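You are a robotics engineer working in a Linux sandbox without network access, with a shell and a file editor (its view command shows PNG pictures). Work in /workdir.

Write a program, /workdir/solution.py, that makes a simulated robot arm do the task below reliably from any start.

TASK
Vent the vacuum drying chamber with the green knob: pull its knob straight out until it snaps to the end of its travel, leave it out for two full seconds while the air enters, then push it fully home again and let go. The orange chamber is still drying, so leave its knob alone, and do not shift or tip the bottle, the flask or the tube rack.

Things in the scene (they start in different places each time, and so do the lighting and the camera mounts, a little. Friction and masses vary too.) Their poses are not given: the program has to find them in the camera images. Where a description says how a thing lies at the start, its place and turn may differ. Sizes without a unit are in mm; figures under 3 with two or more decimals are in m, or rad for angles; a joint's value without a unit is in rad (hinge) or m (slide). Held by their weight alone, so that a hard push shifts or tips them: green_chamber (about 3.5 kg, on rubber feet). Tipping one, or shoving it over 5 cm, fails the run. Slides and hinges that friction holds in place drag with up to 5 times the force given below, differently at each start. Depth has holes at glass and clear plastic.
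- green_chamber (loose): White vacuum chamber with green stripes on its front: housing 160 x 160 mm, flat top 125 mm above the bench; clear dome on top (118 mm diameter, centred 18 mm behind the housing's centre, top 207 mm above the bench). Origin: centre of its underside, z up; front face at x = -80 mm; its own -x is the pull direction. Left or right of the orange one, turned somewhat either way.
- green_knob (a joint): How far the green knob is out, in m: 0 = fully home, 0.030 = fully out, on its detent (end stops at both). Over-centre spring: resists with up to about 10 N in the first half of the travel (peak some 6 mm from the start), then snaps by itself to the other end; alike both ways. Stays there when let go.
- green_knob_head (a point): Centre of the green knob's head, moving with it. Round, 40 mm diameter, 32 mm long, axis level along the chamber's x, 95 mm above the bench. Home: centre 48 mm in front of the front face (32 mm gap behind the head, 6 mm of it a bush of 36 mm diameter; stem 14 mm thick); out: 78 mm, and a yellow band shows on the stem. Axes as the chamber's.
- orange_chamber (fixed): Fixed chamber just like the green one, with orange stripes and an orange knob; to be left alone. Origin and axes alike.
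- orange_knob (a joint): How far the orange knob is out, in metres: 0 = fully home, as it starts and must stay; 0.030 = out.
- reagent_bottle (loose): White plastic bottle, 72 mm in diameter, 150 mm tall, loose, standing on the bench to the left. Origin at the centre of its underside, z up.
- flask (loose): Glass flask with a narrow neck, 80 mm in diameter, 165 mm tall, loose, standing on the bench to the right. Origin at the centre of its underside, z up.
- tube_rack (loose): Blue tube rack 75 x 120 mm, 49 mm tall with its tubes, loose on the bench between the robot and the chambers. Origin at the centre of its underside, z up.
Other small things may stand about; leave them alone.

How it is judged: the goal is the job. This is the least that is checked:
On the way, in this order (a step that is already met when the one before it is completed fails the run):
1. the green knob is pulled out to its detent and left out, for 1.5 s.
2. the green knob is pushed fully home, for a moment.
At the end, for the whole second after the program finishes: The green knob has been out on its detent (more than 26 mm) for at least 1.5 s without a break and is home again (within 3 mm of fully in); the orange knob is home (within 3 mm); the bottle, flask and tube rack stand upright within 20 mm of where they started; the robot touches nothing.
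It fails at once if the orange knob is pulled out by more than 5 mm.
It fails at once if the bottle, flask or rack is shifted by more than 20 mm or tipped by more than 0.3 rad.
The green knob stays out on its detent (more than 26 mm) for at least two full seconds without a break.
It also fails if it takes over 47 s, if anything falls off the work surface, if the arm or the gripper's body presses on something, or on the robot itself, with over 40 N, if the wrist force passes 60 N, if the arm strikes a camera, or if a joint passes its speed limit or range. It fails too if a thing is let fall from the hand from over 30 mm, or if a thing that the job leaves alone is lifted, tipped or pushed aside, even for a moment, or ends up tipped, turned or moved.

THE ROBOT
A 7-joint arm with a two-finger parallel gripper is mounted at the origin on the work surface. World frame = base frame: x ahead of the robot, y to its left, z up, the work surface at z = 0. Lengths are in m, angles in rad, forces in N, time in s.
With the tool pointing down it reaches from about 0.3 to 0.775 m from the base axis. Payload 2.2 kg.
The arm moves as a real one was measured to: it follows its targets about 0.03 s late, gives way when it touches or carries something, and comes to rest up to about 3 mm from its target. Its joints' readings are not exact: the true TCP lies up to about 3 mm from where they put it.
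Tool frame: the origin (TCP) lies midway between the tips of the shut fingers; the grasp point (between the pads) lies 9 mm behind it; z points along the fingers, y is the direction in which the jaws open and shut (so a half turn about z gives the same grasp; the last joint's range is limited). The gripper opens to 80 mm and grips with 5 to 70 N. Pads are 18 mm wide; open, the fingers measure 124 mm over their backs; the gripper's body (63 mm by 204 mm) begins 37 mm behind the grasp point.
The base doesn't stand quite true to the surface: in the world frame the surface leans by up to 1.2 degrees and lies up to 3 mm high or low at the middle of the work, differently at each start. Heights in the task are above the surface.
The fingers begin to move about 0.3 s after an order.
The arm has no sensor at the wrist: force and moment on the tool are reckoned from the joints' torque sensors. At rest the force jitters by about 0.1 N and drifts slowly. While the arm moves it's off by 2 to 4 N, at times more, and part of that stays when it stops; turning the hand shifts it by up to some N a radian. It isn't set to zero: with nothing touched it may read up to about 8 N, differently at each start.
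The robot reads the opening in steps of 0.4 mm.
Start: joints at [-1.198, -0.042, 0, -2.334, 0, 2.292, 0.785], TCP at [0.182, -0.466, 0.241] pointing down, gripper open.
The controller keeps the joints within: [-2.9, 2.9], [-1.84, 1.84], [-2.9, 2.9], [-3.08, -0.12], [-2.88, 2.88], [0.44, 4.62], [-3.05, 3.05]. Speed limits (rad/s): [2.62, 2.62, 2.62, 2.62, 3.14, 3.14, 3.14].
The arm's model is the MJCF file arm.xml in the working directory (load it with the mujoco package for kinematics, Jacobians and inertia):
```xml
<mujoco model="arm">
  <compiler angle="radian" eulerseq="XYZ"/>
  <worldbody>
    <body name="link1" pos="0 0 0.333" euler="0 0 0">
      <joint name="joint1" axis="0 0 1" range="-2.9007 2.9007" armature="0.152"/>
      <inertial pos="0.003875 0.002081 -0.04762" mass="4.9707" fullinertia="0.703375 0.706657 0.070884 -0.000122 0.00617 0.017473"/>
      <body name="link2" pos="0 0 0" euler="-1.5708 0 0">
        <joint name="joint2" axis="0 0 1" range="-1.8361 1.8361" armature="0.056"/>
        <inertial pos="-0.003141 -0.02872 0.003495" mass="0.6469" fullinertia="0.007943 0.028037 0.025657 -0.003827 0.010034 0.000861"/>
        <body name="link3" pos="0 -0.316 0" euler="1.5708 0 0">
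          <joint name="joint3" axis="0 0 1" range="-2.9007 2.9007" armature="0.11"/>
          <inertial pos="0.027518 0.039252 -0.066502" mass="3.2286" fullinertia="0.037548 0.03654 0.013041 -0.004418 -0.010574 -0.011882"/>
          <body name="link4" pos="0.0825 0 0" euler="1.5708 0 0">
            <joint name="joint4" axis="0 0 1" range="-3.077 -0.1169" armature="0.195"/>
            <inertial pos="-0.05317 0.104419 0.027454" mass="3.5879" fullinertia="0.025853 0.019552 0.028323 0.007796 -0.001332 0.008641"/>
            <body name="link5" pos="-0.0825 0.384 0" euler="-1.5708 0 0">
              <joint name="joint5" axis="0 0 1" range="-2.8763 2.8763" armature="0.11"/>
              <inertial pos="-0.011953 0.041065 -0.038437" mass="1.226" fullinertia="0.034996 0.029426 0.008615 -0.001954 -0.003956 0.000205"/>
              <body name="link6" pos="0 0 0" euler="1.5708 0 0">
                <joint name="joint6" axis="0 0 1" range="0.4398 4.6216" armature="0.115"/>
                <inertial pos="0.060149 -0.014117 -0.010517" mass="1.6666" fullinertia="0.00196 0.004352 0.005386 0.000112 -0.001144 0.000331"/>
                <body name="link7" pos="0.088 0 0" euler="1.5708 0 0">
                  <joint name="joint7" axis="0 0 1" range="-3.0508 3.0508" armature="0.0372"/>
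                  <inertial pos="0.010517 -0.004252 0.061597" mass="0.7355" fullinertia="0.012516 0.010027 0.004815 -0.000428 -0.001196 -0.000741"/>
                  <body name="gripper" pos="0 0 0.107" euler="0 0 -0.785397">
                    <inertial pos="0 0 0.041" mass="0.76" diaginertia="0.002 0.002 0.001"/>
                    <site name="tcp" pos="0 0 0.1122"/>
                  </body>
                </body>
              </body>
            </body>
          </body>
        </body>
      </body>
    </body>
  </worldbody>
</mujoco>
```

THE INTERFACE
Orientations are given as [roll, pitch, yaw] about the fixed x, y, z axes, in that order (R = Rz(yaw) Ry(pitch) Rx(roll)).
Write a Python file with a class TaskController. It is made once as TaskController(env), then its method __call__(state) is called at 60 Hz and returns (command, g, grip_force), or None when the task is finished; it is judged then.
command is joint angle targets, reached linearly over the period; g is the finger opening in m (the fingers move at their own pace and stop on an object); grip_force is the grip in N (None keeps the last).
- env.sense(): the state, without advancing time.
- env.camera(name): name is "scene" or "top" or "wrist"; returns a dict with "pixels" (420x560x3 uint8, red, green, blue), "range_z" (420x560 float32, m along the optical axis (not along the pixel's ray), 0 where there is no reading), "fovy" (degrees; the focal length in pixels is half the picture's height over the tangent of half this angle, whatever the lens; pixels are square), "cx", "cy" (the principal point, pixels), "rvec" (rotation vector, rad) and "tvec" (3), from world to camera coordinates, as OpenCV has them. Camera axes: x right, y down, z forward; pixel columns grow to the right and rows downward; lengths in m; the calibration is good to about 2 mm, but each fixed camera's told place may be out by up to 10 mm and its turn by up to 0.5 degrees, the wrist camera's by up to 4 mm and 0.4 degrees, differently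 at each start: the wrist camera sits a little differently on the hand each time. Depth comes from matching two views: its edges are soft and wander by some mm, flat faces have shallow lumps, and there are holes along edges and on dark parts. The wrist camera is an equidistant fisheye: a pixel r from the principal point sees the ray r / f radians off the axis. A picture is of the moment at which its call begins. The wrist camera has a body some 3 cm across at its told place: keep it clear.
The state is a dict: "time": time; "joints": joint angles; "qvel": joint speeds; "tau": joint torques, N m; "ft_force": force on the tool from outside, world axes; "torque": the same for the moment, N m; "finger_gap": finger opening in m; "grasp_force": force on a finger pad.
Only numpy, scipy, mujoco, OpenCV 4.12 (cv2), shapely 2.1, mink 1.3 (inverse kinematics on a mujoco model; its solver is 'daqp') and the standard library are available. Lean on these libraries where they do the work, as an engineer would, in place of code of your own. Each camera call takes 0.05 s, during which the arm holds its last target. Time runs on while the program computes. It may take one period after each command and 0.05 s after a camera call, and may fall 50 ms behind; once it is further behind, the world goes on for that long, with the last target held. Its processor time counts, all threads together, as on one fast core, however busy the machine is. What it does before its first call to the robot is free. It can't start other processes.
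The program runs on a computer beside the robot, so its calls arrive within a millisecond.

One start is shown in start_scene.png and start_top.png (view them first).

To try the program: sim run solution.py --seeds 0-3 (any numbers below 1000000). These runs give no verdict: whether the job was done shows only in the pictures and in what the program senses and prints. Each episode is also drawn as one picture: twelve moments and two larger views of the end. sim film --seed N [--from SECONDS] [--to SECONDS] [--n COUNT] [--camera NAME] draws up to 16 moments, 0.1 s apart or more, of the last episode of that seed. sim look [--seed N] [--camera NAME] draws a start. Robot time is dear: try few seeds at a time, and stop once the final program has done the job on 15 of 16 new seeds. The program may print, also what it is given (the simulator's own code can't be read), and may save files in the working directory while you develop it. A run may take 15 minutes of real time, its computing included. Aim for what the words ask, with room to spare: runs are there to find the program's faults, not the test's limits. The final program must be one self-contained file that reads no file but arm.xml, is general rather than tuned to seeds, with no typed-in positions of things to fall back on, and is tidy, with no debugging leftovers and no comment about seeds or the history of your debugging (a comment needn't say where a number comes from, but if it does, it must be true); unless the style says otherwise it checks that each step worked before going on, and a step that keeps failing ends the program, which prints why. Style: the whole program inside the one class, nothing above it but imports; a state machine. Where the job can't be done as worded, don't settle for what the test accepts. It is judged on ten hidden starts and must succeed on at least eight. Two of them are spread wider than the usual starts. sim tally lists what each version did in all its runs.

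```bash
cd /workdir; ls -la; sim --help; nproc; python -V
```

View /workdir/start_scene.png

View /workdir/start_top.png

```text
total 604
drwxr-xr-x  3 agent agent   4096 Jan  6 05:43 .
drwxr-xr-x 23 root  root    4096 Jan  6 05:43 ..
-rw-r--r--  1 agent agent   2535 Jan  1  1970 arm.xml
drwxr-xr-x  2 agent agent   4096 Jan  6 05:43 pics
-rw-r--r--  1 agent agent 303399 Jan  1  1970 start_scene.png
-rw-r--r--  1 agent agent 294648 Jan  1  1970 start_top.png
usage: sim [-h] {run,look,film,tally} ...

positional arguments:
  {run,look,film,tally}

options:
  -h, --help            show this help message and exit
4
Python 3.13.15
```

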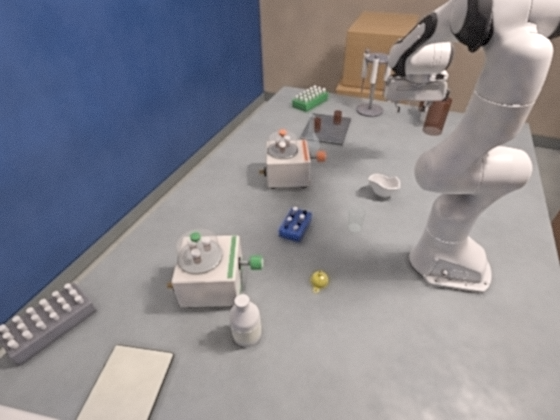

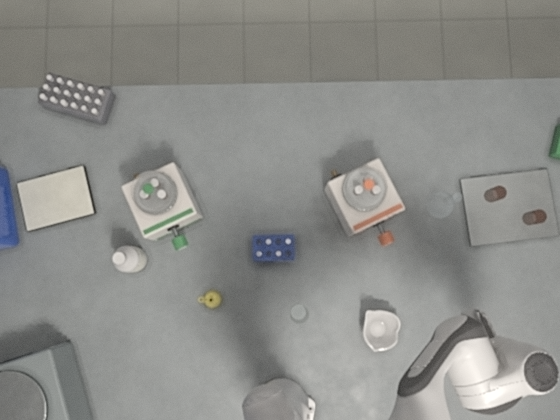

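```bash
cd /workdir; for c in run look film tally; do sim $c --help; done; ls pics; for s in 1 2 3 4 5 6; do sim look --seed $s --camera top; done
```

```text
usage: sim run [-h] [--seeds SEEDS] [--film] program

positional arguments:
  program

options:
  -h, --help     show this help message and exit
  --seeds SEEDS
  --film
usage: sim look [-h] [--seed SEED] [--camera CAMERA]

options:
  -h, --help       show this help message and exit
  --seed SEED
  --camera CAMERA
usage: sim film [-h] [--seed SEED] [--from START] [--to STOP] [--n N]
                [--camera CAMERA]

options:
  -h, --help       show this help message and exit
  --seed SEED
  --from START
  --to STOP
  --n N
  --camera CAMERA
usage: sim tally [-h] [program]

positional arguments:
  program

options:
  -h, --help  show this help message and exit
picture: /workdir/pics/look_1.png
picture: /workdir/pics/look_2.png
picture: /workdir/pics/look_3.png
picture: /workdir/pics/look_4.png
picture: /workdir/pics/look_5.png
picture: /workdir/pics/look_6.png
```

```bash
cd /workdir; for s in 7 8 9 10 11 12; do sim look --seed $s --camera top; done; python -c "
import cv2,numpy as np
im=[cv2.imread(f'pics/look_{i}.png') for i in range(1,13)]
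print(im[0].shape)
cv2.imwrite('m.png',np.vstack([np.hstack(im[i:i+3]) for i in range(0,12,3)]))"
```

View /workdir/m.png

```text
picture: /workdir/pics/look_7.png
picture: /workdir/pics/look_8.png
picture: /workdir/pics/look_9.png
picture: /workdir/pics/look_10.png
picture: /workdir/pics/look_11.png
picture: /workdir/pics/look_12.png
(420, 560, 3)
```

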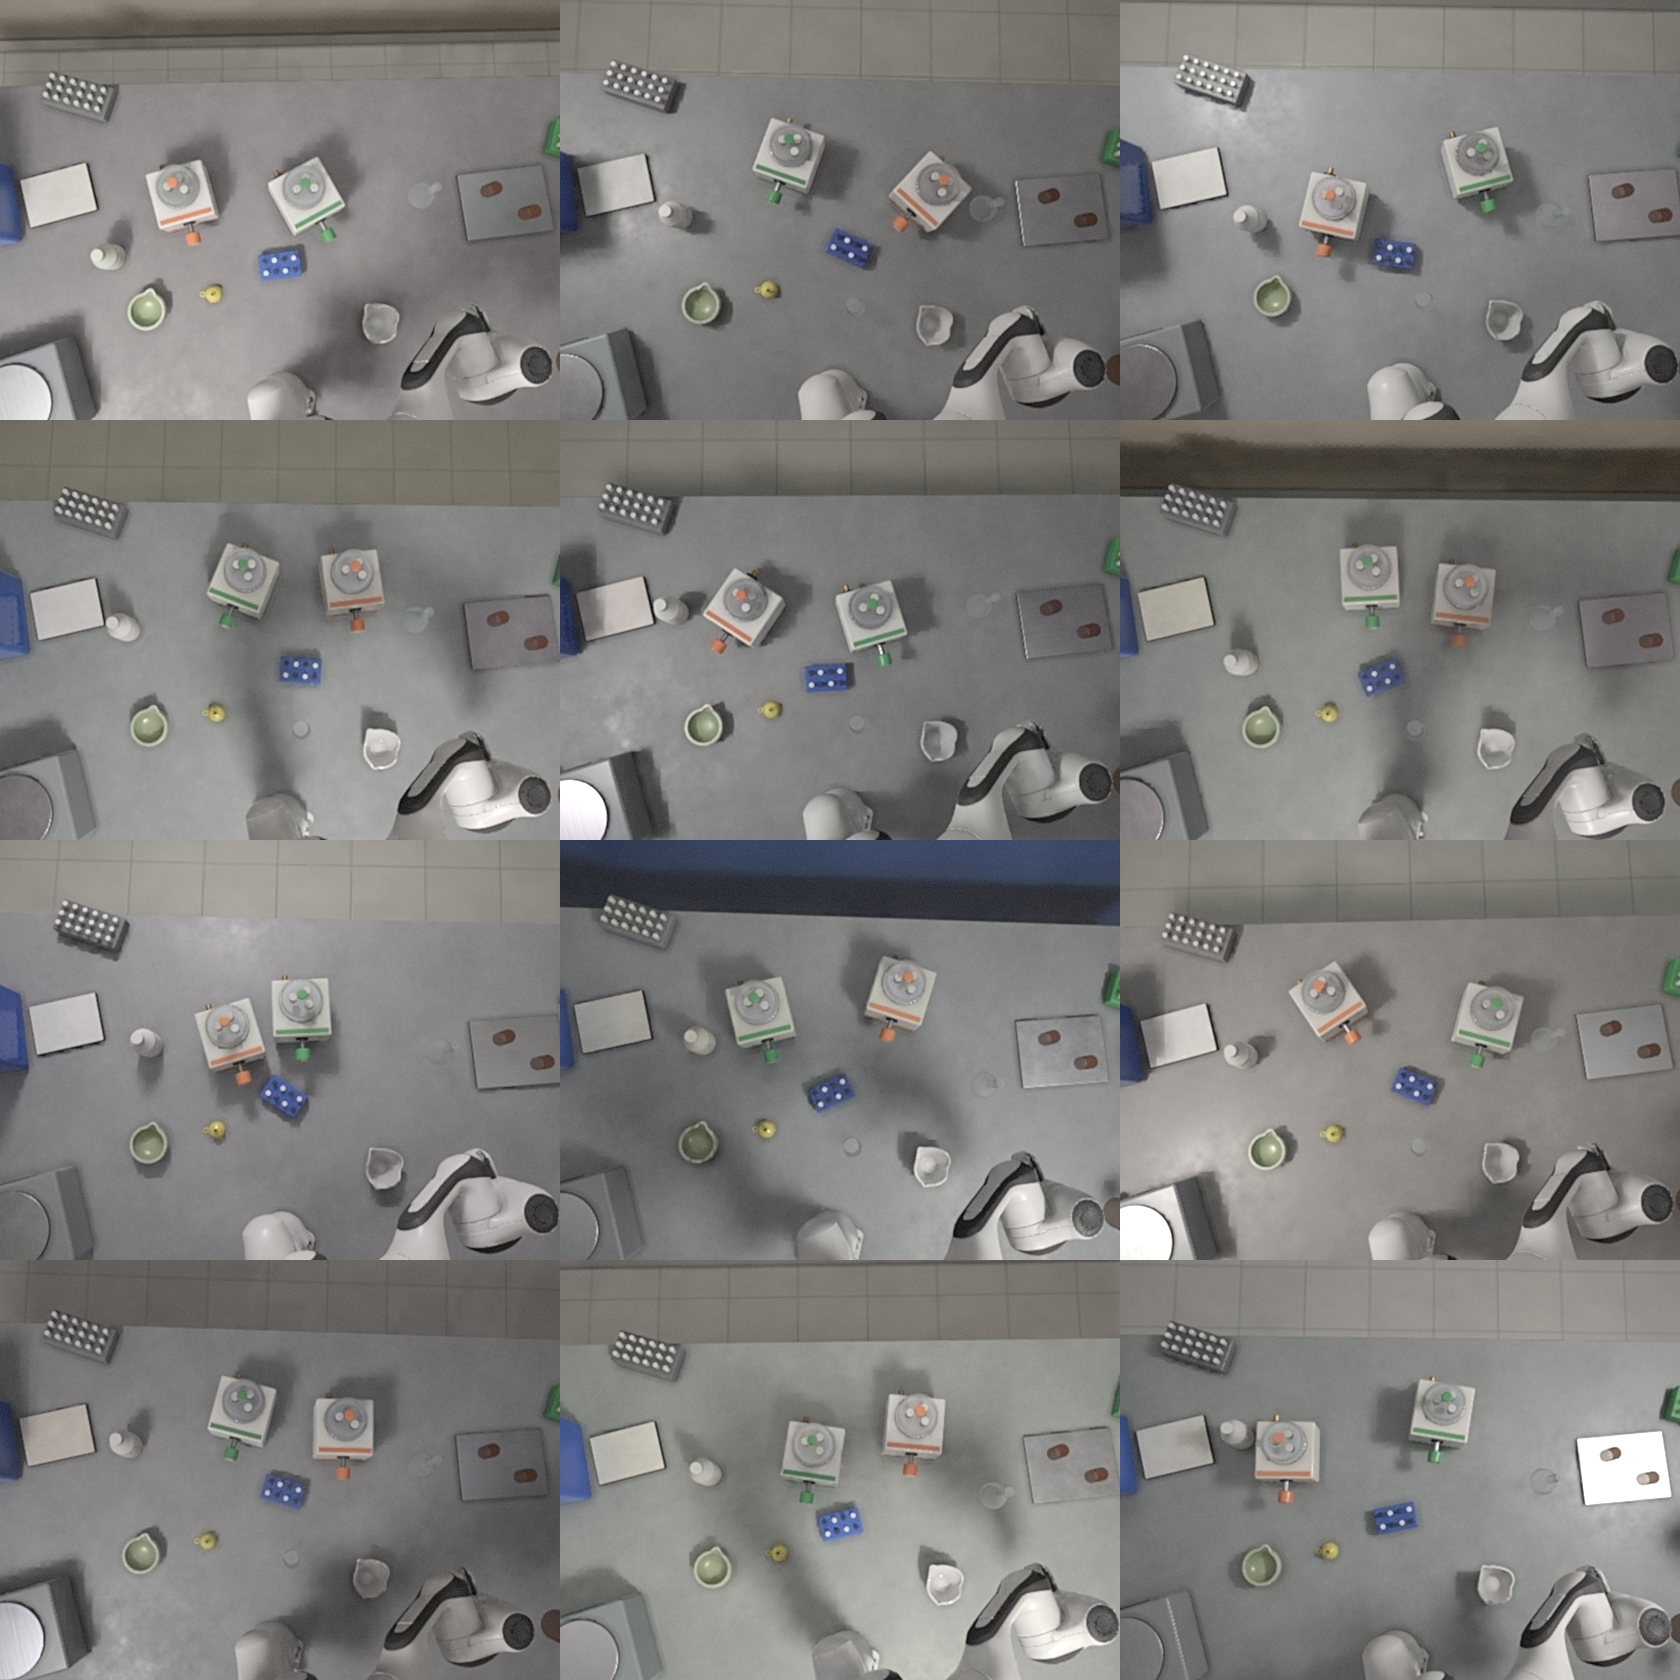

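```bash
cd /workdir; mkdir -p data; cat > probe0.py <<'E'
import pickle, os, time
class TaskController:
    def __init__(s, env):
        s.env=env
    def __call__(s, st):
        d={n:s.env.camera(n) for n in ("top","scene","wrist")}
        d['top2']=s.env.camera('top')
        d['st']=st
        k=len(os.listdir('data'))
        fn=f'data/p0_{time.time():.3f}.pkl'
        pickle.dump(d,open(fn,'wb'))
        print(fn, st, {n:{k:v for k,v in d[n].items() if k not in('pixels','range_z')} for n in ("top","scene","wrist")})
        return None
E
sim run probe0.py --seeds 0-2; ls data
```

```text
seed 0: ran (1.5 s)
  peaks (forces smoothed over 0.04 s; joint_speed as a share of its limit): {'wrist_N': 0.07, 'joint_speed': 0.0}
  printed:
    data/p0_1799214322.832.pkl {'time': 0.0, 'joints': array([-1.19810426e+00, -4.18613922e-02,  1.08304923e-04, -2.33590299e+00,
            3.80495552e-05,  2.29214511e+00,  7.85425157e-01]), 'qvel': array([-6.56277134e-04, -2.24099977e-04, -2.76701414e-04,  5.43524306e-04,
            5.30464219e-04,  7.14839157e-04,  3.26863638e-05]), 'tau': array([ -2.25495986, -30.30767857,  -2.20999344,  25.20028619,
             0.17087043,   3.74720748,   0.27879607]), 'ft_force': array([ 2.88290563,  3.42810407, -5.60729439]), 'torque': array([ 0.55013499, -0.2265206 ,  0.14294877]), 'grasp_force': 0.0, 'finger_gap': 0.08058599999999999} {'top': {'fovy': 46.837504106391215, 'cx': 276.24133304672534, 'cy': 216.99710575468907, 'rvec': array([ 2.15162015, -2.17479104,  0.10295551]), 'tvec': array([0.006934  , 0.51819677, 1.38481494])}, 'scene': {'fovy': 62.30405610153773, 'cx': 280.688628223388, 'cy': 210.37224801742755, 'rvec': array([ 0.5826401 , -2.66496336,  1.17599716]), 'tvec': array([0.45100923, 0.1836511 , 1.0702504 ])}, 'wrist': {'fovy': 65.70646984690485, 'cx': 278.84508919793285, 'cy': 207.65823402668212, 'rvec': array([-0.55953902,  2.96134569,  0.5826349 ]), 'tvec': array([0.0130701 , 0.41305311, 0.52911294])}}
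seed 1: ran (1.5 s)
  peaks (forces smoothed over 0.04 s; joint_speed as a share of its limit): {'wrist_N': 0.04, 'joint_speed': 0.0}
  printed:
    data/p0_1799214322.093.pkl {'time': 0.0, 'joints': array([-1.19809905e+00, -4.18525749e-02,  1.03599550e-04, -2.33590531e+00,
            3.77026773e-05,  2.29215762e+00,  7.85415605e-01]), 'qvel': array([-5.24941593e-04,  1.69186911e-04,  8.82226588e-04,  2.94903533e-04,
            7.17498541e-05,  2.89148187e-04,  6.15900703e-04]), 'tau': array([  1.33473933, -28.0218775 ,   1.39303145,  21.027856  ,
             0.52754518,   2.26002152,   0.09367697]), 'ft_force': array([-0.07322351, -4.77453807, -1.48656158]), 'torque': array([ 0.00100289,  0.00356304, -0.0347711 ]), 'grasp_force': 0.0, 'finger_gap': 0.08058599999999999} {'top': {'fovy': 46.837504106391215, 'cx': 276.24133304672534, 'cy': 216.99710575468907, 'rvec': array([ 2.14798418, -2.19196114,  0.10059734]), 'tvec': array([0.03294261, 0.50925656, 1.40622608])}, 'scene': {'fovy': 62.30405610153773, 'cx': 280.688628223388, 'cy': 210.37224801742755, 'rvec': array([ 0.61574862, -2.65247606,  1.19713347]), 'tvec': array([0.46222773, 0.18342755, 1.02148701])}, 'wrist': {'fovy': 65.70646984690485, 'cx': 278.84508919793285, 'cy': 207.65823402668212, 'rvec': array([-0.55954281,  2.96134141,  0.58263848]), 'tvec': array([0.01306658, 0.41305269, 0.52911164])}}
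seed 2: ran (1.5 s)
  peaks (forces smoothed over 0.04 s; joint_speed as a share of its limit): {'wrist_N': 0.05, 'joint_speed': 0.0}
  printed:
    data/p0_1799214321.583.pkl {'time': 0.0, 'joints': array([-1.19809201e+00, -4.18576472e-02,  1.04267157e-04, -2.33590409e+00,
            3.42505364e-05,  2.29216326e+00,  7.85418136e-01]), 'qvel': array([ 3.57663437e-04,  4.76703504e-04,  4.04456314e-04,  1.47796108e-04,
            6.38400808e-04,  1.39943304e-04, -8.96386957e-05]), 'tau': array([ -0.09329932, -29.6777448 ,  -0.09702946,  23.81024821,
             0.20803489,   2.98603371,   0.11874234]), 'ft_force': array([-0.23443695, -0.58084585, -5.21292897]), 'torque': array([ 0.13274874, -0.38916943,  0.03543187]), 'grasp_force': 0.0, 'finger_gap': 0.08058599999999999} {'top': {'fovy': 46.837504106391215, 'cx': 276.24133304672534, 'cy': 216.99710575468907, 'rvec': array([ 2.18077168, -2.14979685,  0.13220226]), 'tvec': array([-0.00443109,  0.52252945,  1.40476963])}, 'scene': {'fovy': 62.30405610153773, 'cx': 280.688628223388, 'cy': 210.37224801742755, 'rvec': array([ 0.50937927, -2.65364794,  1.18331363]), 'tvec': array([0.47338556, 0.16095605, 1.05527878])}, 'wrist': {'fovy': 65.70646984690485, 'cx': 278.84508919793285, 'cy': 207.65823402668212, 'rvec': array([-0.55953949,  2.96134601,  0.58263452]), 'tvec': array([0.01306618, 0.41305696, 0.52910968])}}
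3 run
p0_1799214321.583.pkl
p0_1799214322.093.pkl
p0_1799214322.832.pkl
```

```bash
cd /workdir; cat > an.py <<'E'
import pickle,glob,cv2,numpy as np,mujoco
np.set_printoptions(precision=4,suppress=True)
def cloud(c,fish=False):
    h,w=c['range_z'].shape
    f=h/2/np.tan(np.radians(c['fovy'])/2)
    u,v=np.meshgrid((np.arange(w)-c['cx'])/f,(np.arange(h)-c['cy'])/f)
    if fish:
        r=np.hypot(u,v)+1e-9;k=np.tan(r)/r;u=u*k;v=v*k
    z=c['range_z']
    R=cv2.Rodrigues(np.array(c['rvec']))[0]
    return (np.dstack([u*z,v*z,z])-c['tvec'])@R
def pose(c):
    R=cv2.Rodrigues(np.array(c['rvec']))[0]
    return -R.T@c['tvec'],R.T
m=mujoco.MjModel.from_xml_path('arm.xml');D=mujoco.MjData(m)
def fk(q):
    D.qpos[:]=q;mujoco.mj_kinematics(m,D);return D.site_xpos[0].copy(),D.site_xmat[0].reshape(3,3).copy()
if __name__=='__main__':
  rows=[];
  for fn in sorted(glob.glob('data/p0*')):
    d=pickle.load(open(fn,'rb'))
    p,R=fk(d['st']['joints']);print(p,R)
    cp,cR=pose(d['wrist']);print('cam in tool',R.T@(cp-p),R.T@cR)
    print(pose(d['top'])[0],pose(d['scene'])[0])
    r1=[];r2=[]
    for n in('top','scene','wrist'):
        P=cloud(d[n],n=='wrist')
        im=cv2.applyColorMap(np.clip((P[...,2]+.02)/.25*255,0,255).astype('u1'),cv2.COLORMAP_TURBO);im[d[n]['range_z']==0]=0
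        r1.append(d[n]['pixels'][...,::-1]);r2.append(im)
    rows+=[np.hstack(r1),np.hstack(r2)]
  cv2.imwrite('m.png',np.vstack([rows[0],rows[1],rows[4],rows[5]]))
E
python an.py
```

View /workdir/m.png

```text
[ 0.1819 -0.465   0.2405] [[ 0.3642 -0.9313 -0.0007]
 [-0.9313 -0.3642  0.0018]
 [-0.0019 -0.     -1.    ]]
cam in tool [ 0.0833 -0.0136 -0.0928] [[ 0.0008 -0.9262 -0.3771]
 [ 1.      0.0006  0.0006]
 [-0.0004 -0.3771  0.9262]]
[0.3577 0.0117 1.4555] [0.1482 0.8017 0.836 ]
[ 0.1818 -0.465   0.2405] [[ 0.3642 -0.9313 -0.0007]
 [-0.9313 -0.3642  0.0018]
 [-0.0019 -0.     -1.    ]]
cam in tool [ 0.0833 -0.0136 -0.0928] [[ 0.0008 -0.9262 -0.3771]
 [ 1.      0.0006  0.0006]
 [-0.0004 -0.3771  0.9262]]
[0.3719 0.0185 1.4489] [0.151  0.7845 0.8078]
[ 0.1818 -0.465   0.2405] [[ 0.3642 -0.9313 -0.0007]
 [-0.9313 -0.3642  0.0018]
 [-0.0019 -0.     -1.    ]]
cam in tool [ 0.0833 -0.0136 -0.0928] [[ 0.0008 -0.9262 -0.3771]
 [ 1.      0.0006  0.0006]
 [-0.0004 -0.3771  0.9262]]
[ 0.3708 -0.0111  1.4313] [0.1334 0.7944 0.8566]
```

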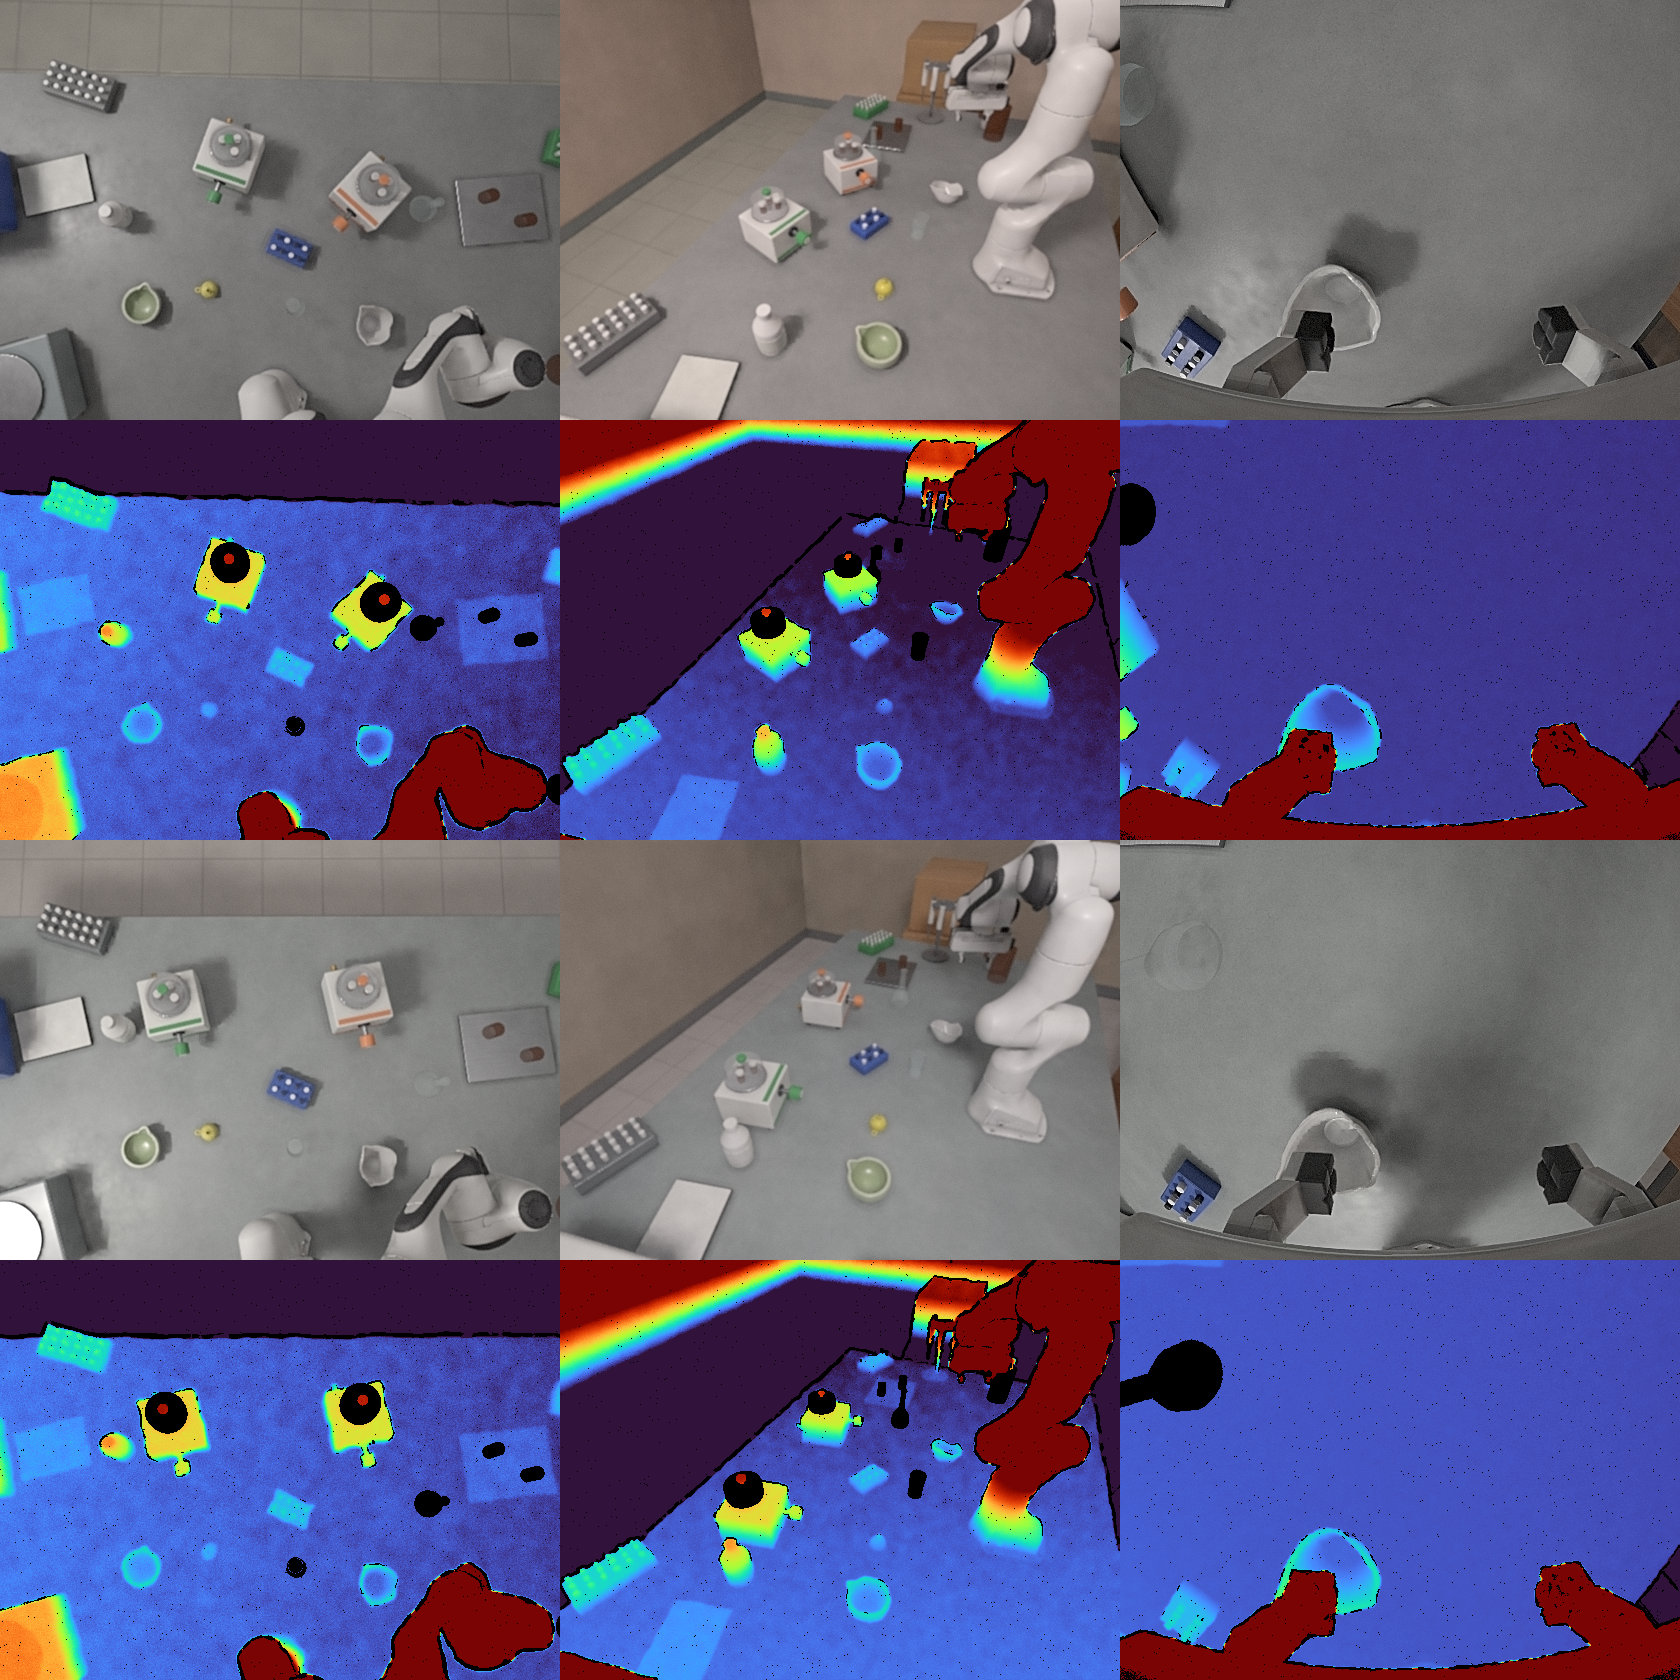

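```bash
cd /workdir; cat > probe1.py <<'E'
import pickle, time, numpy as np, cv2, mujoco, mink
from scipy.spatial.transform import Rotation as Rot
def cloud(c,fish=False):
    h,w=c['range_z'].shape
    f=h/2/np.tan(np.radians(c['fovy'])/2)
    u,v=np.meshgrid((np.arange(w)-c['cx'])/f,(np.arange(h)-c['cy'])/f)
    z=c['range_z']
    R=cv2.Rodrigues(np.array(c['rvec']))[0]
    return (np.dstack([u*z,v*z,z])-c['tvec'])@R
class TaskController:
    def __init__(s, env):
        s.env=env; s.m=mujoco.MjModel.from_xml_path('arm.xml'); s.c=mink.Configuration(s.m); s.g=s.run(); s.log=[]
        s.t=mink.FrameTask('tcp','site',1.,.5); s.pt=mink.PostureTask(s.m,1e-3)
    def fk(s,q):
        s.c.update(q);T=s.c.get_transform_frame_to_world('tcp','site');return T.translation(),T.rotation().as_matrix()
    def ik(s,q,p,R,n=40):
        s.c.update(q);s.pt.set_target(q)
        s.t.set_target(mink.SE3.from_rotation_and_translation(mink.SO3.from_matrix(R),p))
        for i in range(n): s.c.integrate_inplace(mink.solve_ik(s.c,[s.t,s.pt],1.,'daqp',damping=1e-3),1.)
        return s.c.q.copy()
    def mv(s,q1,T):
        q0=s.q.copy();n=int(T*60)
        for i in range(1,n+1):
            u=i/n;s.q=q0+(q1-q0)*u**3*(10-15*u+6*u*u);yield
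    def run(s):
        s.q=s.st['joints'].copy()
        d={n:s.env.camera(n) for n in('top','scene')}
        P=cloud(d['top']);hsv=cv2.cvtColor(d['top']['pixels'],cv2.COLOR_RGB2HSV)
        g=(hsv[...,0]>45)&(hsv[...,0]<90)&(hsv[...,1]>60)&(P[...,2]>.085)&(P[...,2]<.15)&(abs(P[...,1])<.55)
        n,l,stt,_=cv2.connectedComponentsWithStats(g.astype('u1'))
        o=np.argsort(-stt[1:,4])[:2]+1
        B=sorted([P[l==i] for i in o],key=lambda b:-np.linalg.eigvalsh(np.cov(b[:,:2].T))[1])
        a=np.linalg.eigh(np.cov(B[0][:,:2].T))[1][:,0];a*=np.sign(a[0])
        k=B[1].mean(0);k[2]=.095;yaw=np.arctan2(a[1],a[0]);print(k,yaw)
        R=Rot.from_euler('ZYX',[yaw,-np.radians(25),np.pi]).as_matrix()
        p0,R0=s.fk(s.q)
        yield from s.mv(s.ik(s.q,p0+[0,0,.08],R0),.8)
        qs=s.q.copy();qs[0]=np.arctan2(k[1],k[0])
        for j,(b,T) in enumerate([(.22,2.2),(.13,1),(.06,1),(.03,.7)]):
            q=s.ik(qs if j==0 else s.q,k-b*R[:,2],R);print(q.round(2))
            yield from s.mv(q,T)
            for i in range(25): yield
            d[f'w{j}']=s.env.camera('wrist');d[f'q{j}']=s.st['joints']
            print('err mm',((s.fk(s.st['joints'])[0]-s.fk(s.q)[0])*1e3).round(2),s.st['ft_force'].round(1))
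        d['log']=s.log
        pickle.dump(d,open(f'data/p1_{k[0]:.3f}_{k[1]:.3f}.pkl','wb'))
    def __call__(s, st):
        s.st=st
        try: next(s.g)
        except StopIteration: return None
        s.log.append((st,s.q.copy()))
        return s.q,.08,None
E
sim run probe1.py --seeds 0-2; python - <<'E'
from an import *
rows=[]
for fn in sorted(glob.glob('data/p1*')):
    d=pickle.load(open(fn,'rb'));r1=[];r2=[]
    for n in('w0','w1','w2','w3'):
        P=cloud(d[n],True)
        im=cv2.applyColorMap(np.clip((P[...,2]-.05)/.1*255,0,255).astype('u1'),cv2.COLORMAP_TURBO);im[d[n]['range_z']==0]=0
        r1.append(d[n]['pixels'][...,::-1]);r2.append(im)
    rows+=[np.hstack(r1),np.hstack(r2)]
cv2.imwrite('m.png',np.vstack([rows[0],rows[1],rows[2],rows[4]]))
E
```

View /workdir/m.png

```text
seed 0: ran (8.97 s)
  peaks (forces smoothed over 0.04 s; joint_speed as a share of its limit): {'wrist_N': 1.91, 'joint_speed': 0.51}
  printed:
    [0.53614819 0.25818782 0.095     ] 0.21881551562640006
    [ 0.35 -0.26  0.15 -2.58 -0.2   2.73  1.24]
    err mm [ 0.2   0.1  -1.08] [-4.6 -1.2 -9.8]
    [ 0.26  0.02  0.18 -2.51 -0.47  2.93  1.44]
    err mm [-0.12 -0.33 -1.1 ] [-7.3 -2.  -9.8]
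    [ 0.29  0.25  0.08 -2.38 -0.8   3.02  1.71]
    err mm [-0.25 -0.54 -0.96] [ -5.9  -1.1 -10. ]
    [ 0.35  0.34  0.01 -2.31 -0.89  3.06  1.8 ]
    err mm [-0.28 -0.52 -0.97] [-7.1 -0.6 -9.3]
seed 1: ran (8.97 s)
  peaks (forces smoothed over 0.04 s; joint_speed as a share of its limit): {'wrist_N': 1.67, 'joint_speed': 0.35}
  printed:
    [ 0.44995691 -0.11964495  0.095     ] 0.4804785774849641
    [-0.14 -0.58 -0.4  -2.76  0.23  2.45 -0.36]
    err mm [-0.25 -0.59 -0.93] [-2.   3.6  0.7]
    [ 0.1  -0.32 -0.52 -2.78  0.47  2.73 -0.52]
    err mm [-0.38 -0.27 -0.86] [-2.3  2.5 -0.2]
    [ 0.42 -0.04 -0.7  -2.68  1.01  2.82 -0.93]
    err mm [-0.62 -0.35 -0.65] [-2.9  4.   1. ]
    [ 0.45  0.1  -0.69 -2.61  1.27  2.78 -1.11]
    err mm [-0.47 -0.17 -0.79] [-1.2  2.6  1. ]
seed 2: ran (8.97 s)
  peaks (forces smoothed over 0.04 s; joint_speed as a share of its limit): {'wrist_N': 1.82, 'joint_speed': 0.44}
  printed:
    [0.568119   0.17782142 0.095     ] -0.317533160068905
    [ 0.12 -0.18  0.34 -2.44 -0.43  2.54  1.89]
    err mm [ 0.14  0.25 -1.  ] [ 0.2 -0.7 -6.2]
    [ 0.04  0.06  0.34 -2.39 -0.72  2.69  2.09]
    err mm [-0.14 -0.48 -1.03] [ 1.9  1.9 -2.7]
    [ 0.04  0.27  0.28 -2.29 -0.98  2.75  2.28]
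    err mm [-0.4  -0.39 -0.91] [-1.2  1.  -3.3]
    [ 0.05  0.35  0.24 -2.24 -1.07  2.78  2.35]
    err mm [-0.46 -0.33 -0.89] [-2.4  0.6 -3.7]
seed 0 drawn, picture: /workdir/pics/film_6_0.png
seed 1 drawn, picture: /workdir/pics/film_6_1.png
seed 2 drawn, picture: /workdir/pics/film_6_2.png
3 run
```

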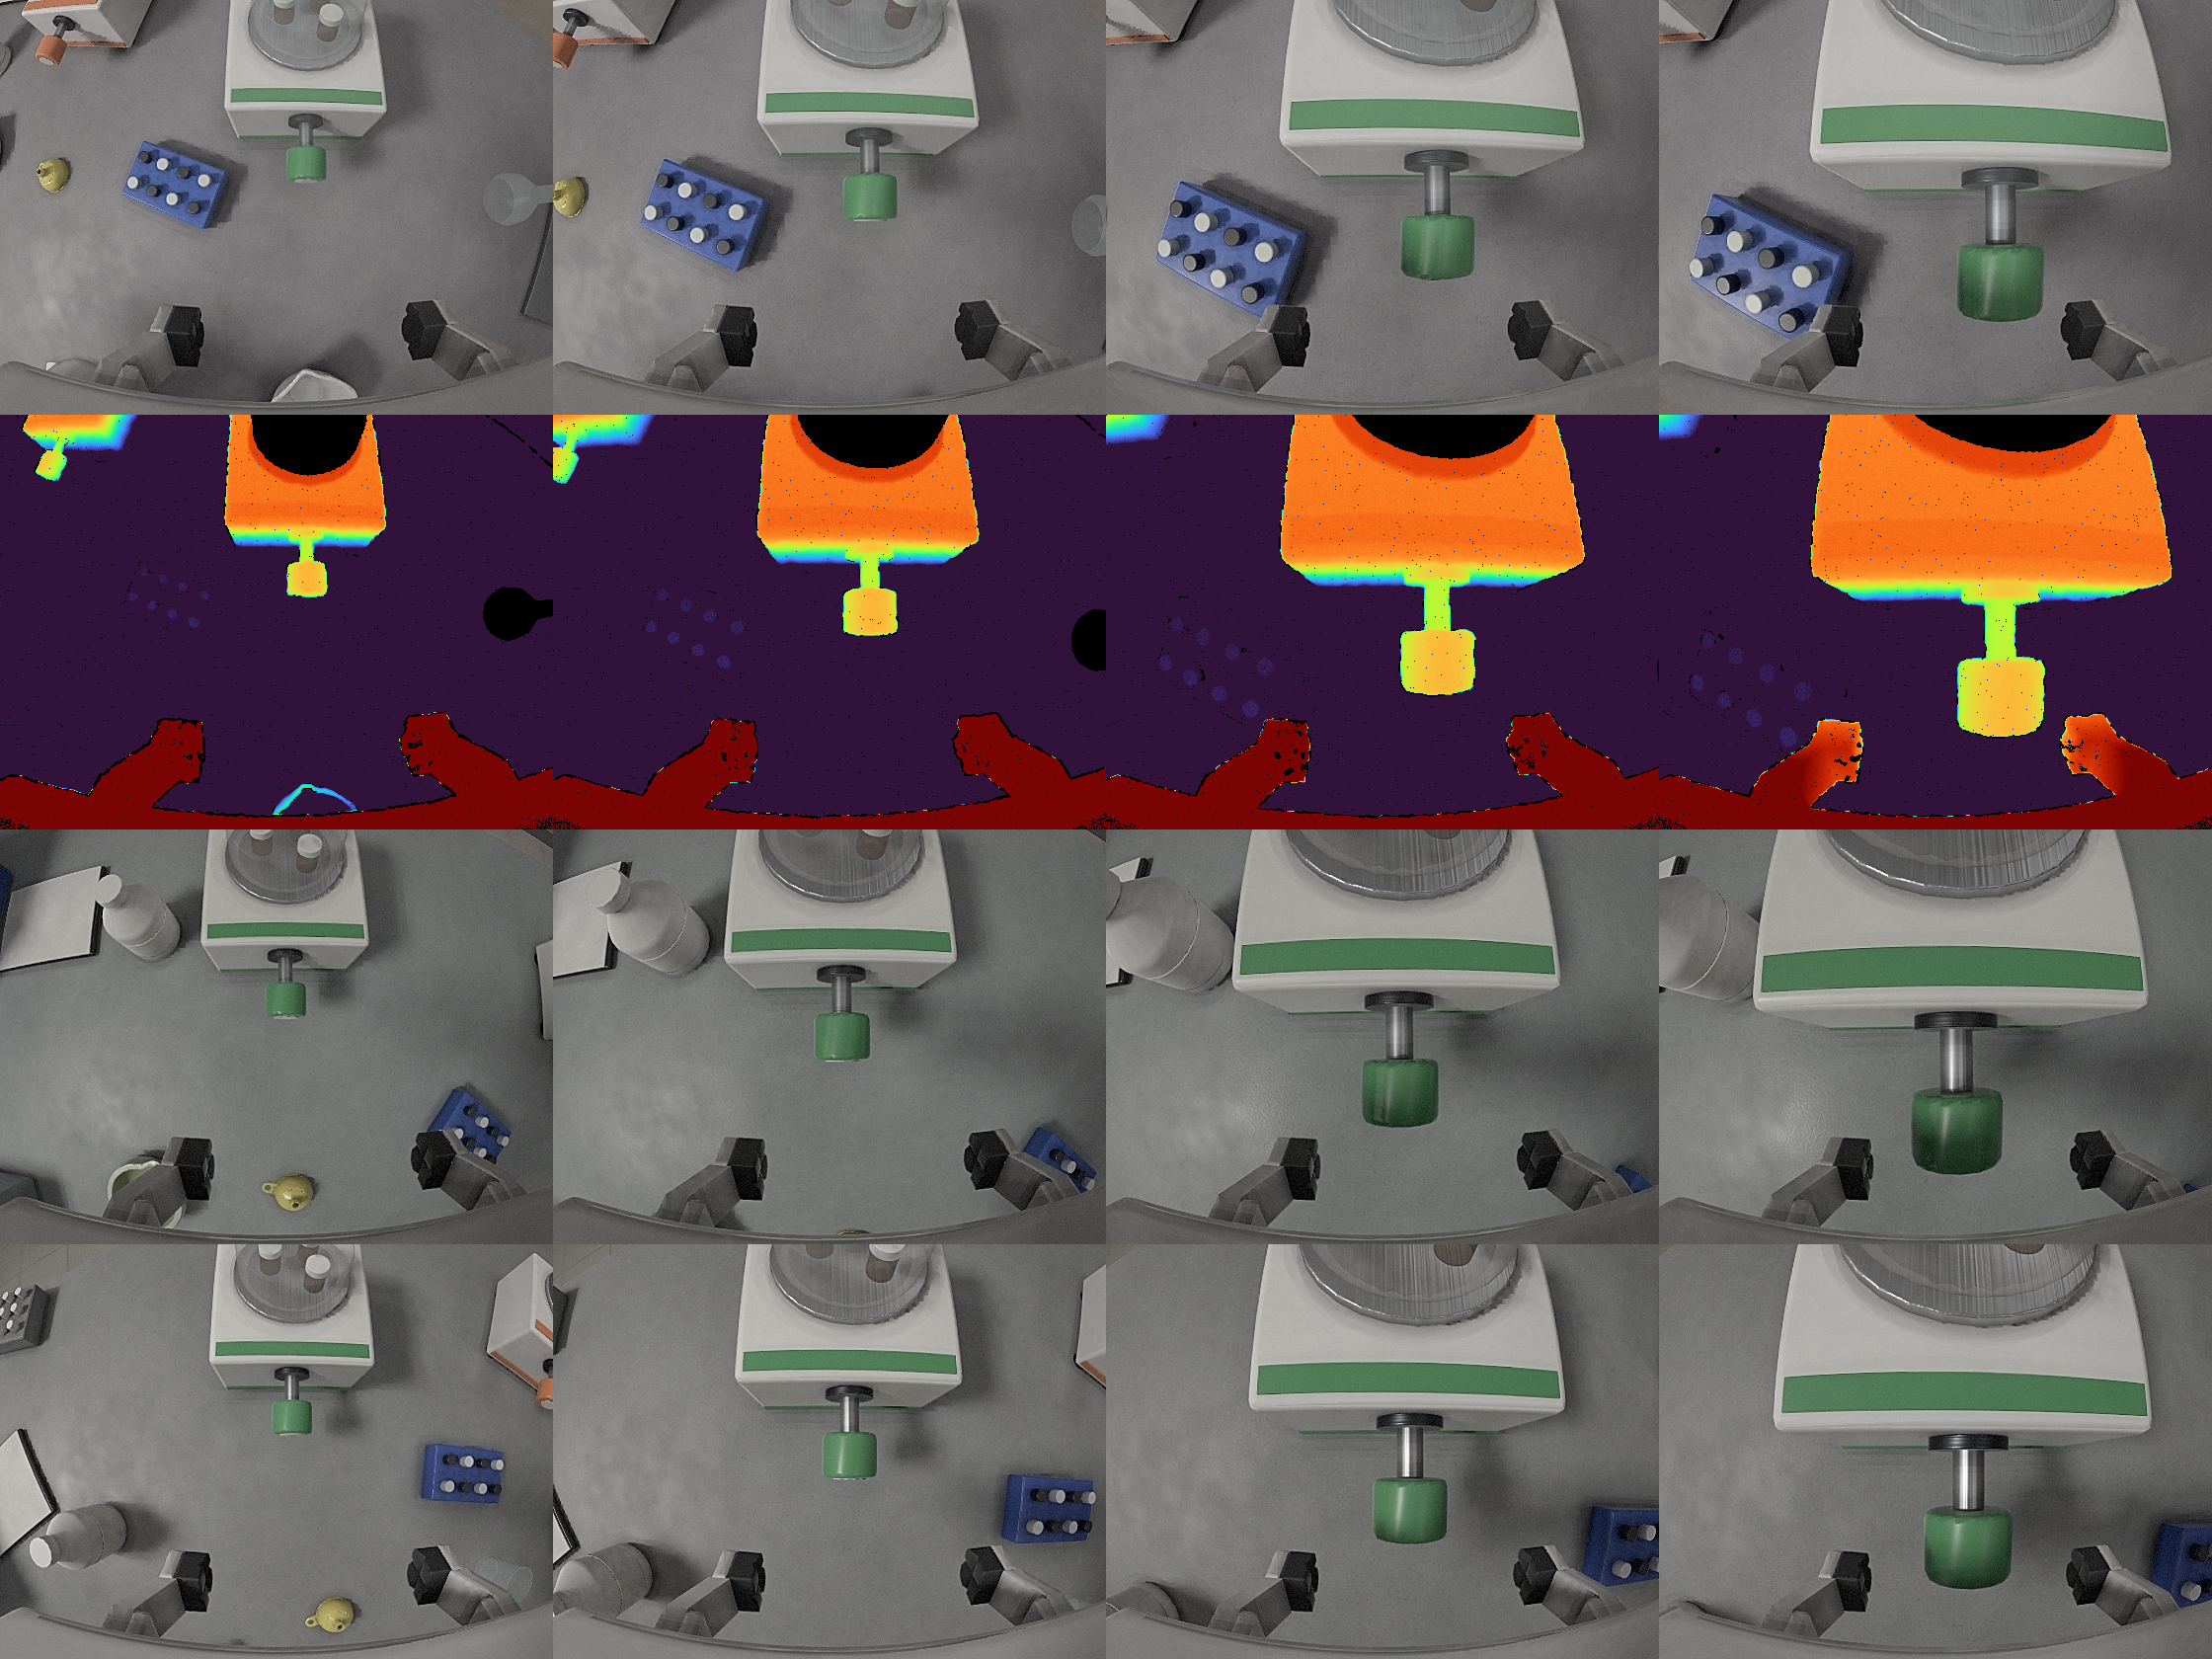

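```bash
cd /workdir; cat > an2.py <<'E'
from an import *
from scipy.optimize import least_squares
for fn in sorted(glob.glob('data/p1*')):
    d=pickle.load(open(fn,'rb'));print(fn)
    for n in('top','w0','w1','w2','w3'):
        c=d[n];P=cloud(c,n!='top');ok=c['range_z']>0
        b=P[ok&(abs(P[...,2])<.025)&(P[...,0]>.25)&(P[...,0]<.8)&(abs(P[...,1])<.5)][::7]
        A=np.c_[b[:,:2],np.ones(len(b))];w=np.ones(len(b),bool)
        for t in(.012,.006,.004): co=np.linalg.lstsq(A[w],b[w,2],rcond=None)[0];w=abs(A@co-b[:,2])<t
        H=P[...,2]-P[...,:2]@co[:2]-co[2]
        hsv=cv2.cvtColor(c['pixels'],cv2.COLOR_RGB2HSV)
        g=(hsv[...,0]>45)&(hsv[...,0]<90)&(hsv[...,1]>60)&(H>.085)&(H<.14)&(abs(P[...,1])<.55)&ok
        k,l,st,_=cv2.connectedComponentsWithStats(g.astype('u1'))
        o=np.argsort(-st[1:,4])[:2]+1
        o=sorted(o,key=lambda i:-np.linalg.eigvalsh(np.cov(P[l==i][:,:2].T))[1])
        S,K=P[l==o[0]],P[l==o[1]]
        a=np.linalg.eigh(np.cov(S[:,:2].T))[1][:,0];a*=np.sign(a[0])
        z=np.r_[-co[:2],1];z/=np.linalg.norm(z);x=np.r_[a,a@co[:2]];x/=np.linalg.norm(x);R=np.c_[x,np.cross(z,x),z]
        s=S@R;k=K@R
        ms=np.percentile(s,[2,98],axis=0);mk=np.percentile(k,[2,98],axis=0)
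        f=least_squares(lambda c:np.hypot(*(k[:,1:]-c).T)-.02,np.median(k[:,1:],0)-[0,.017],loss='soft_l1',f_scale=.001)
        kc=np.r_[mk.mean(0)[0],f.x]
        Q=P@R-kc
        face=ok&(abs(Q[...,1])>.025)&(abs(Q[...,1])<.065)&(Q[...,2]<.015)&(Q[...,2]>-.06)&(abs(Q[...,0]-.048)<.015)
        print(n,'plane',co,'yaw %.2f'%np.degrees(np.arctan2(a[1],a[0])),'knob',R@kc*1e3,'stripe-knob',((ms.mean(0)-kc)*1e3).round(1),'ext',((ms[1]-ms[0])*1e3).round(1),((mk[1]-mk[0])*1e3).round(1),'face %.1f'%(np.median(Q[face][:,0])*1e3),'hS %.1f'%(np.median(H[l==o[0]])*1e3),'hsv',np.median(hsv[l==o[0]],0),np.median(hsv[l==o[1]],0))
E
python an2.py
```

View /workdir/pics/film_6_1.png

```text
data/p1_0.450_-0.120.pkl
top plane [-0.0183  0.0067  0.0026] yaw 27.53 knob [ 449.4416 -118.0611   87.7033] stripe-knob [61.8 16.4 33.2] ext [ 3.8 79.2 10.7] [23.6 30.5 29.5] face 48.3 hS 126.9 hsv [ 61.   63.  152.5] [ 63.  75. 167.]
w0 plane [-0.0136 -0.0073  0.0079] yaw 27.75 knob [ 455.6525 -136.8865   97.6066] stripe-knob [62.3  0.2 31.8] ext [ 10.1 136.5   2.8] [28.3 32.8 12.5] face 48.6 hS 126.8 hsv [ 63.  69. 137.] [ 64.  78. 135.]
w1 plane [-0.014  -0.007   0.0082] yaw 27.78 knob [ 455.161  -135.9308   97.5189] stripe-knob [62.   0.1 32. ] ext [ 11.8 137.3   2.7] [28.6 33.7 12.6] face 48.4 hS 126.7 hsv [ 63.  72. 138.] [ 64.  79. 134.]
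w2 plane [-0.0166 -0.0067  0.0089] yaw 27.60 knob [ 455.2027 -135.6273   97.0672] stripe-knob [61.4  0.8 31.9] ext [ 12.2 137.6   2.5] [28.3 33.1 13.4] face 47.6 hS 126.7 hsv [ 63.  72. 138.] [ 64.  81. 108.]
w3 plane [-0.018  -0.0065  0.0094] yaw 27.61 knob [ 455.2055 -135.5732   96.8968] stripe-knob [61.2  1.4 31.9] ext [ 12.3 137.1   2.5] [28.6 32.5 14.7] face 47.4 hS 126.7 hsv [ 63.  73. 138.] [64. 85. 95.]
data/p1_0.536_0.258.pkl
top plane [-0.0037  0.0125  0.0089] yaw 12.54 knob [536.5607 258.3975 104.3418] stripe-knob [61.4  3.4 31.5] ext [  5.8 122.8  10.2] [22.6 32.5 29. ] face 49.8 hS 126.5 hsv [ 61.  65. 135.] [ 63.   80.  141.5]
w0 plane [0.0035 0.0167 0.0046] yaw 13.19 knob [526.2167 260.193  104.8407] stripe-knob [62.  -0.2 31.9] ext [ 12.6 137.3   2.9] [28.5 34.4 14.2] face 48.0 hS 126.0 hsv [ 64.  89. 113.] [ 64.  88. 115.]
w1 plane [0.0026 0.0183 0.0042] yaw 13.29 knob [526.1862 260.0949 104.4091] stripe-knob [61.5 -0.  31.9] ext [ 12.8 137.6   2.7] [28.6 34.3 13.7] face 47.8 hS 126.0 hsv [ 64.  90. 114.] [ 64.  87. 112.]
w2 plane [0.0008 0.02   0.0043] yaw 13.34 knob [526.4303 259.8499 104.07  ] stripe-knob [61.   0.4 31.8] ext [ 13.  137.2   2.6] [28.7 33.7 12.8] face 47.2 hS 126.0 hsv [ 64.  91. 114.] [63. 88. 81.]
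w3 plane [0.0002 0.0206 0.0044] yaw 13.32 knob [526.7282 259.7167 103.8646] stripe-knob [60.7  0.6 31.9] ext [ 13.  136.6   2.5] [28.8 32.9 12. ] face 46.9 hS 126.0 hsv [ 64.  91. 114.] [64. 93. 64.]
data/p1_0.568_0.178.pkl
top plane [0.0065 0.0154 0.0001] yaw -18.19 knob [570.6493 184.1981 101.2392] stripe-knob [62.  -5.2 32.6] ext [  4.9 117.7  11.5] [23.5 27.6 24.8] face 50.3 hS 127.1 hsv [ 61.  64. 119.] [ 63.  76. 126.]
w0 plane [ 0.0077  0.0128 -0.0045] yaw -17.99 knob [557.1739 179.0314  96.9043] stripe-knob [62.1 -0.2 32. ] ext [ 12.4 138.4   2.9] [29.6 34.7 18.2] face 47.9 hS 126.9 hsv [ 64.  87. 125.] [ 64.  85. 128.]
w1 plane [ 0.0064  0.0142 -0.004 ] yaw -18.05 knob [556.3478 179.5905  97.0929] stripe-knob [62.1 -0.  31.9] ext [ 13.1 138.5   2.7] [29.2 34.6 13.5] face 48.2 hS 126.9 hsv [ 64.  88. 125.] [ 64.  86. 124.]
w2 plane [ 0.0054  0.0154 -0.0035] yaw -18.01 knob [556.4258 179.5199  97.2384] stripe-knob [61.5  0.3 32. ] ext [ 13.1 138.    2.6] [29.  34.8 13. ] face 47.6 hS 126.9 hsv [ 64.  90. 120.] [ 64.  88. 105.]
w3 plane [ 0.0049  0.0159 -0.0031] yaw -18.14 knob [556.4702 179.3941  97.3737] stripe-knob [61.3  0.7 31.9] ext [ 13.1 137.4   2.5] [29.1 34.  13.2] face 47.4 hS 126.9 hsv [ 64.  90. 119.] [64. 90. 90.]
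```

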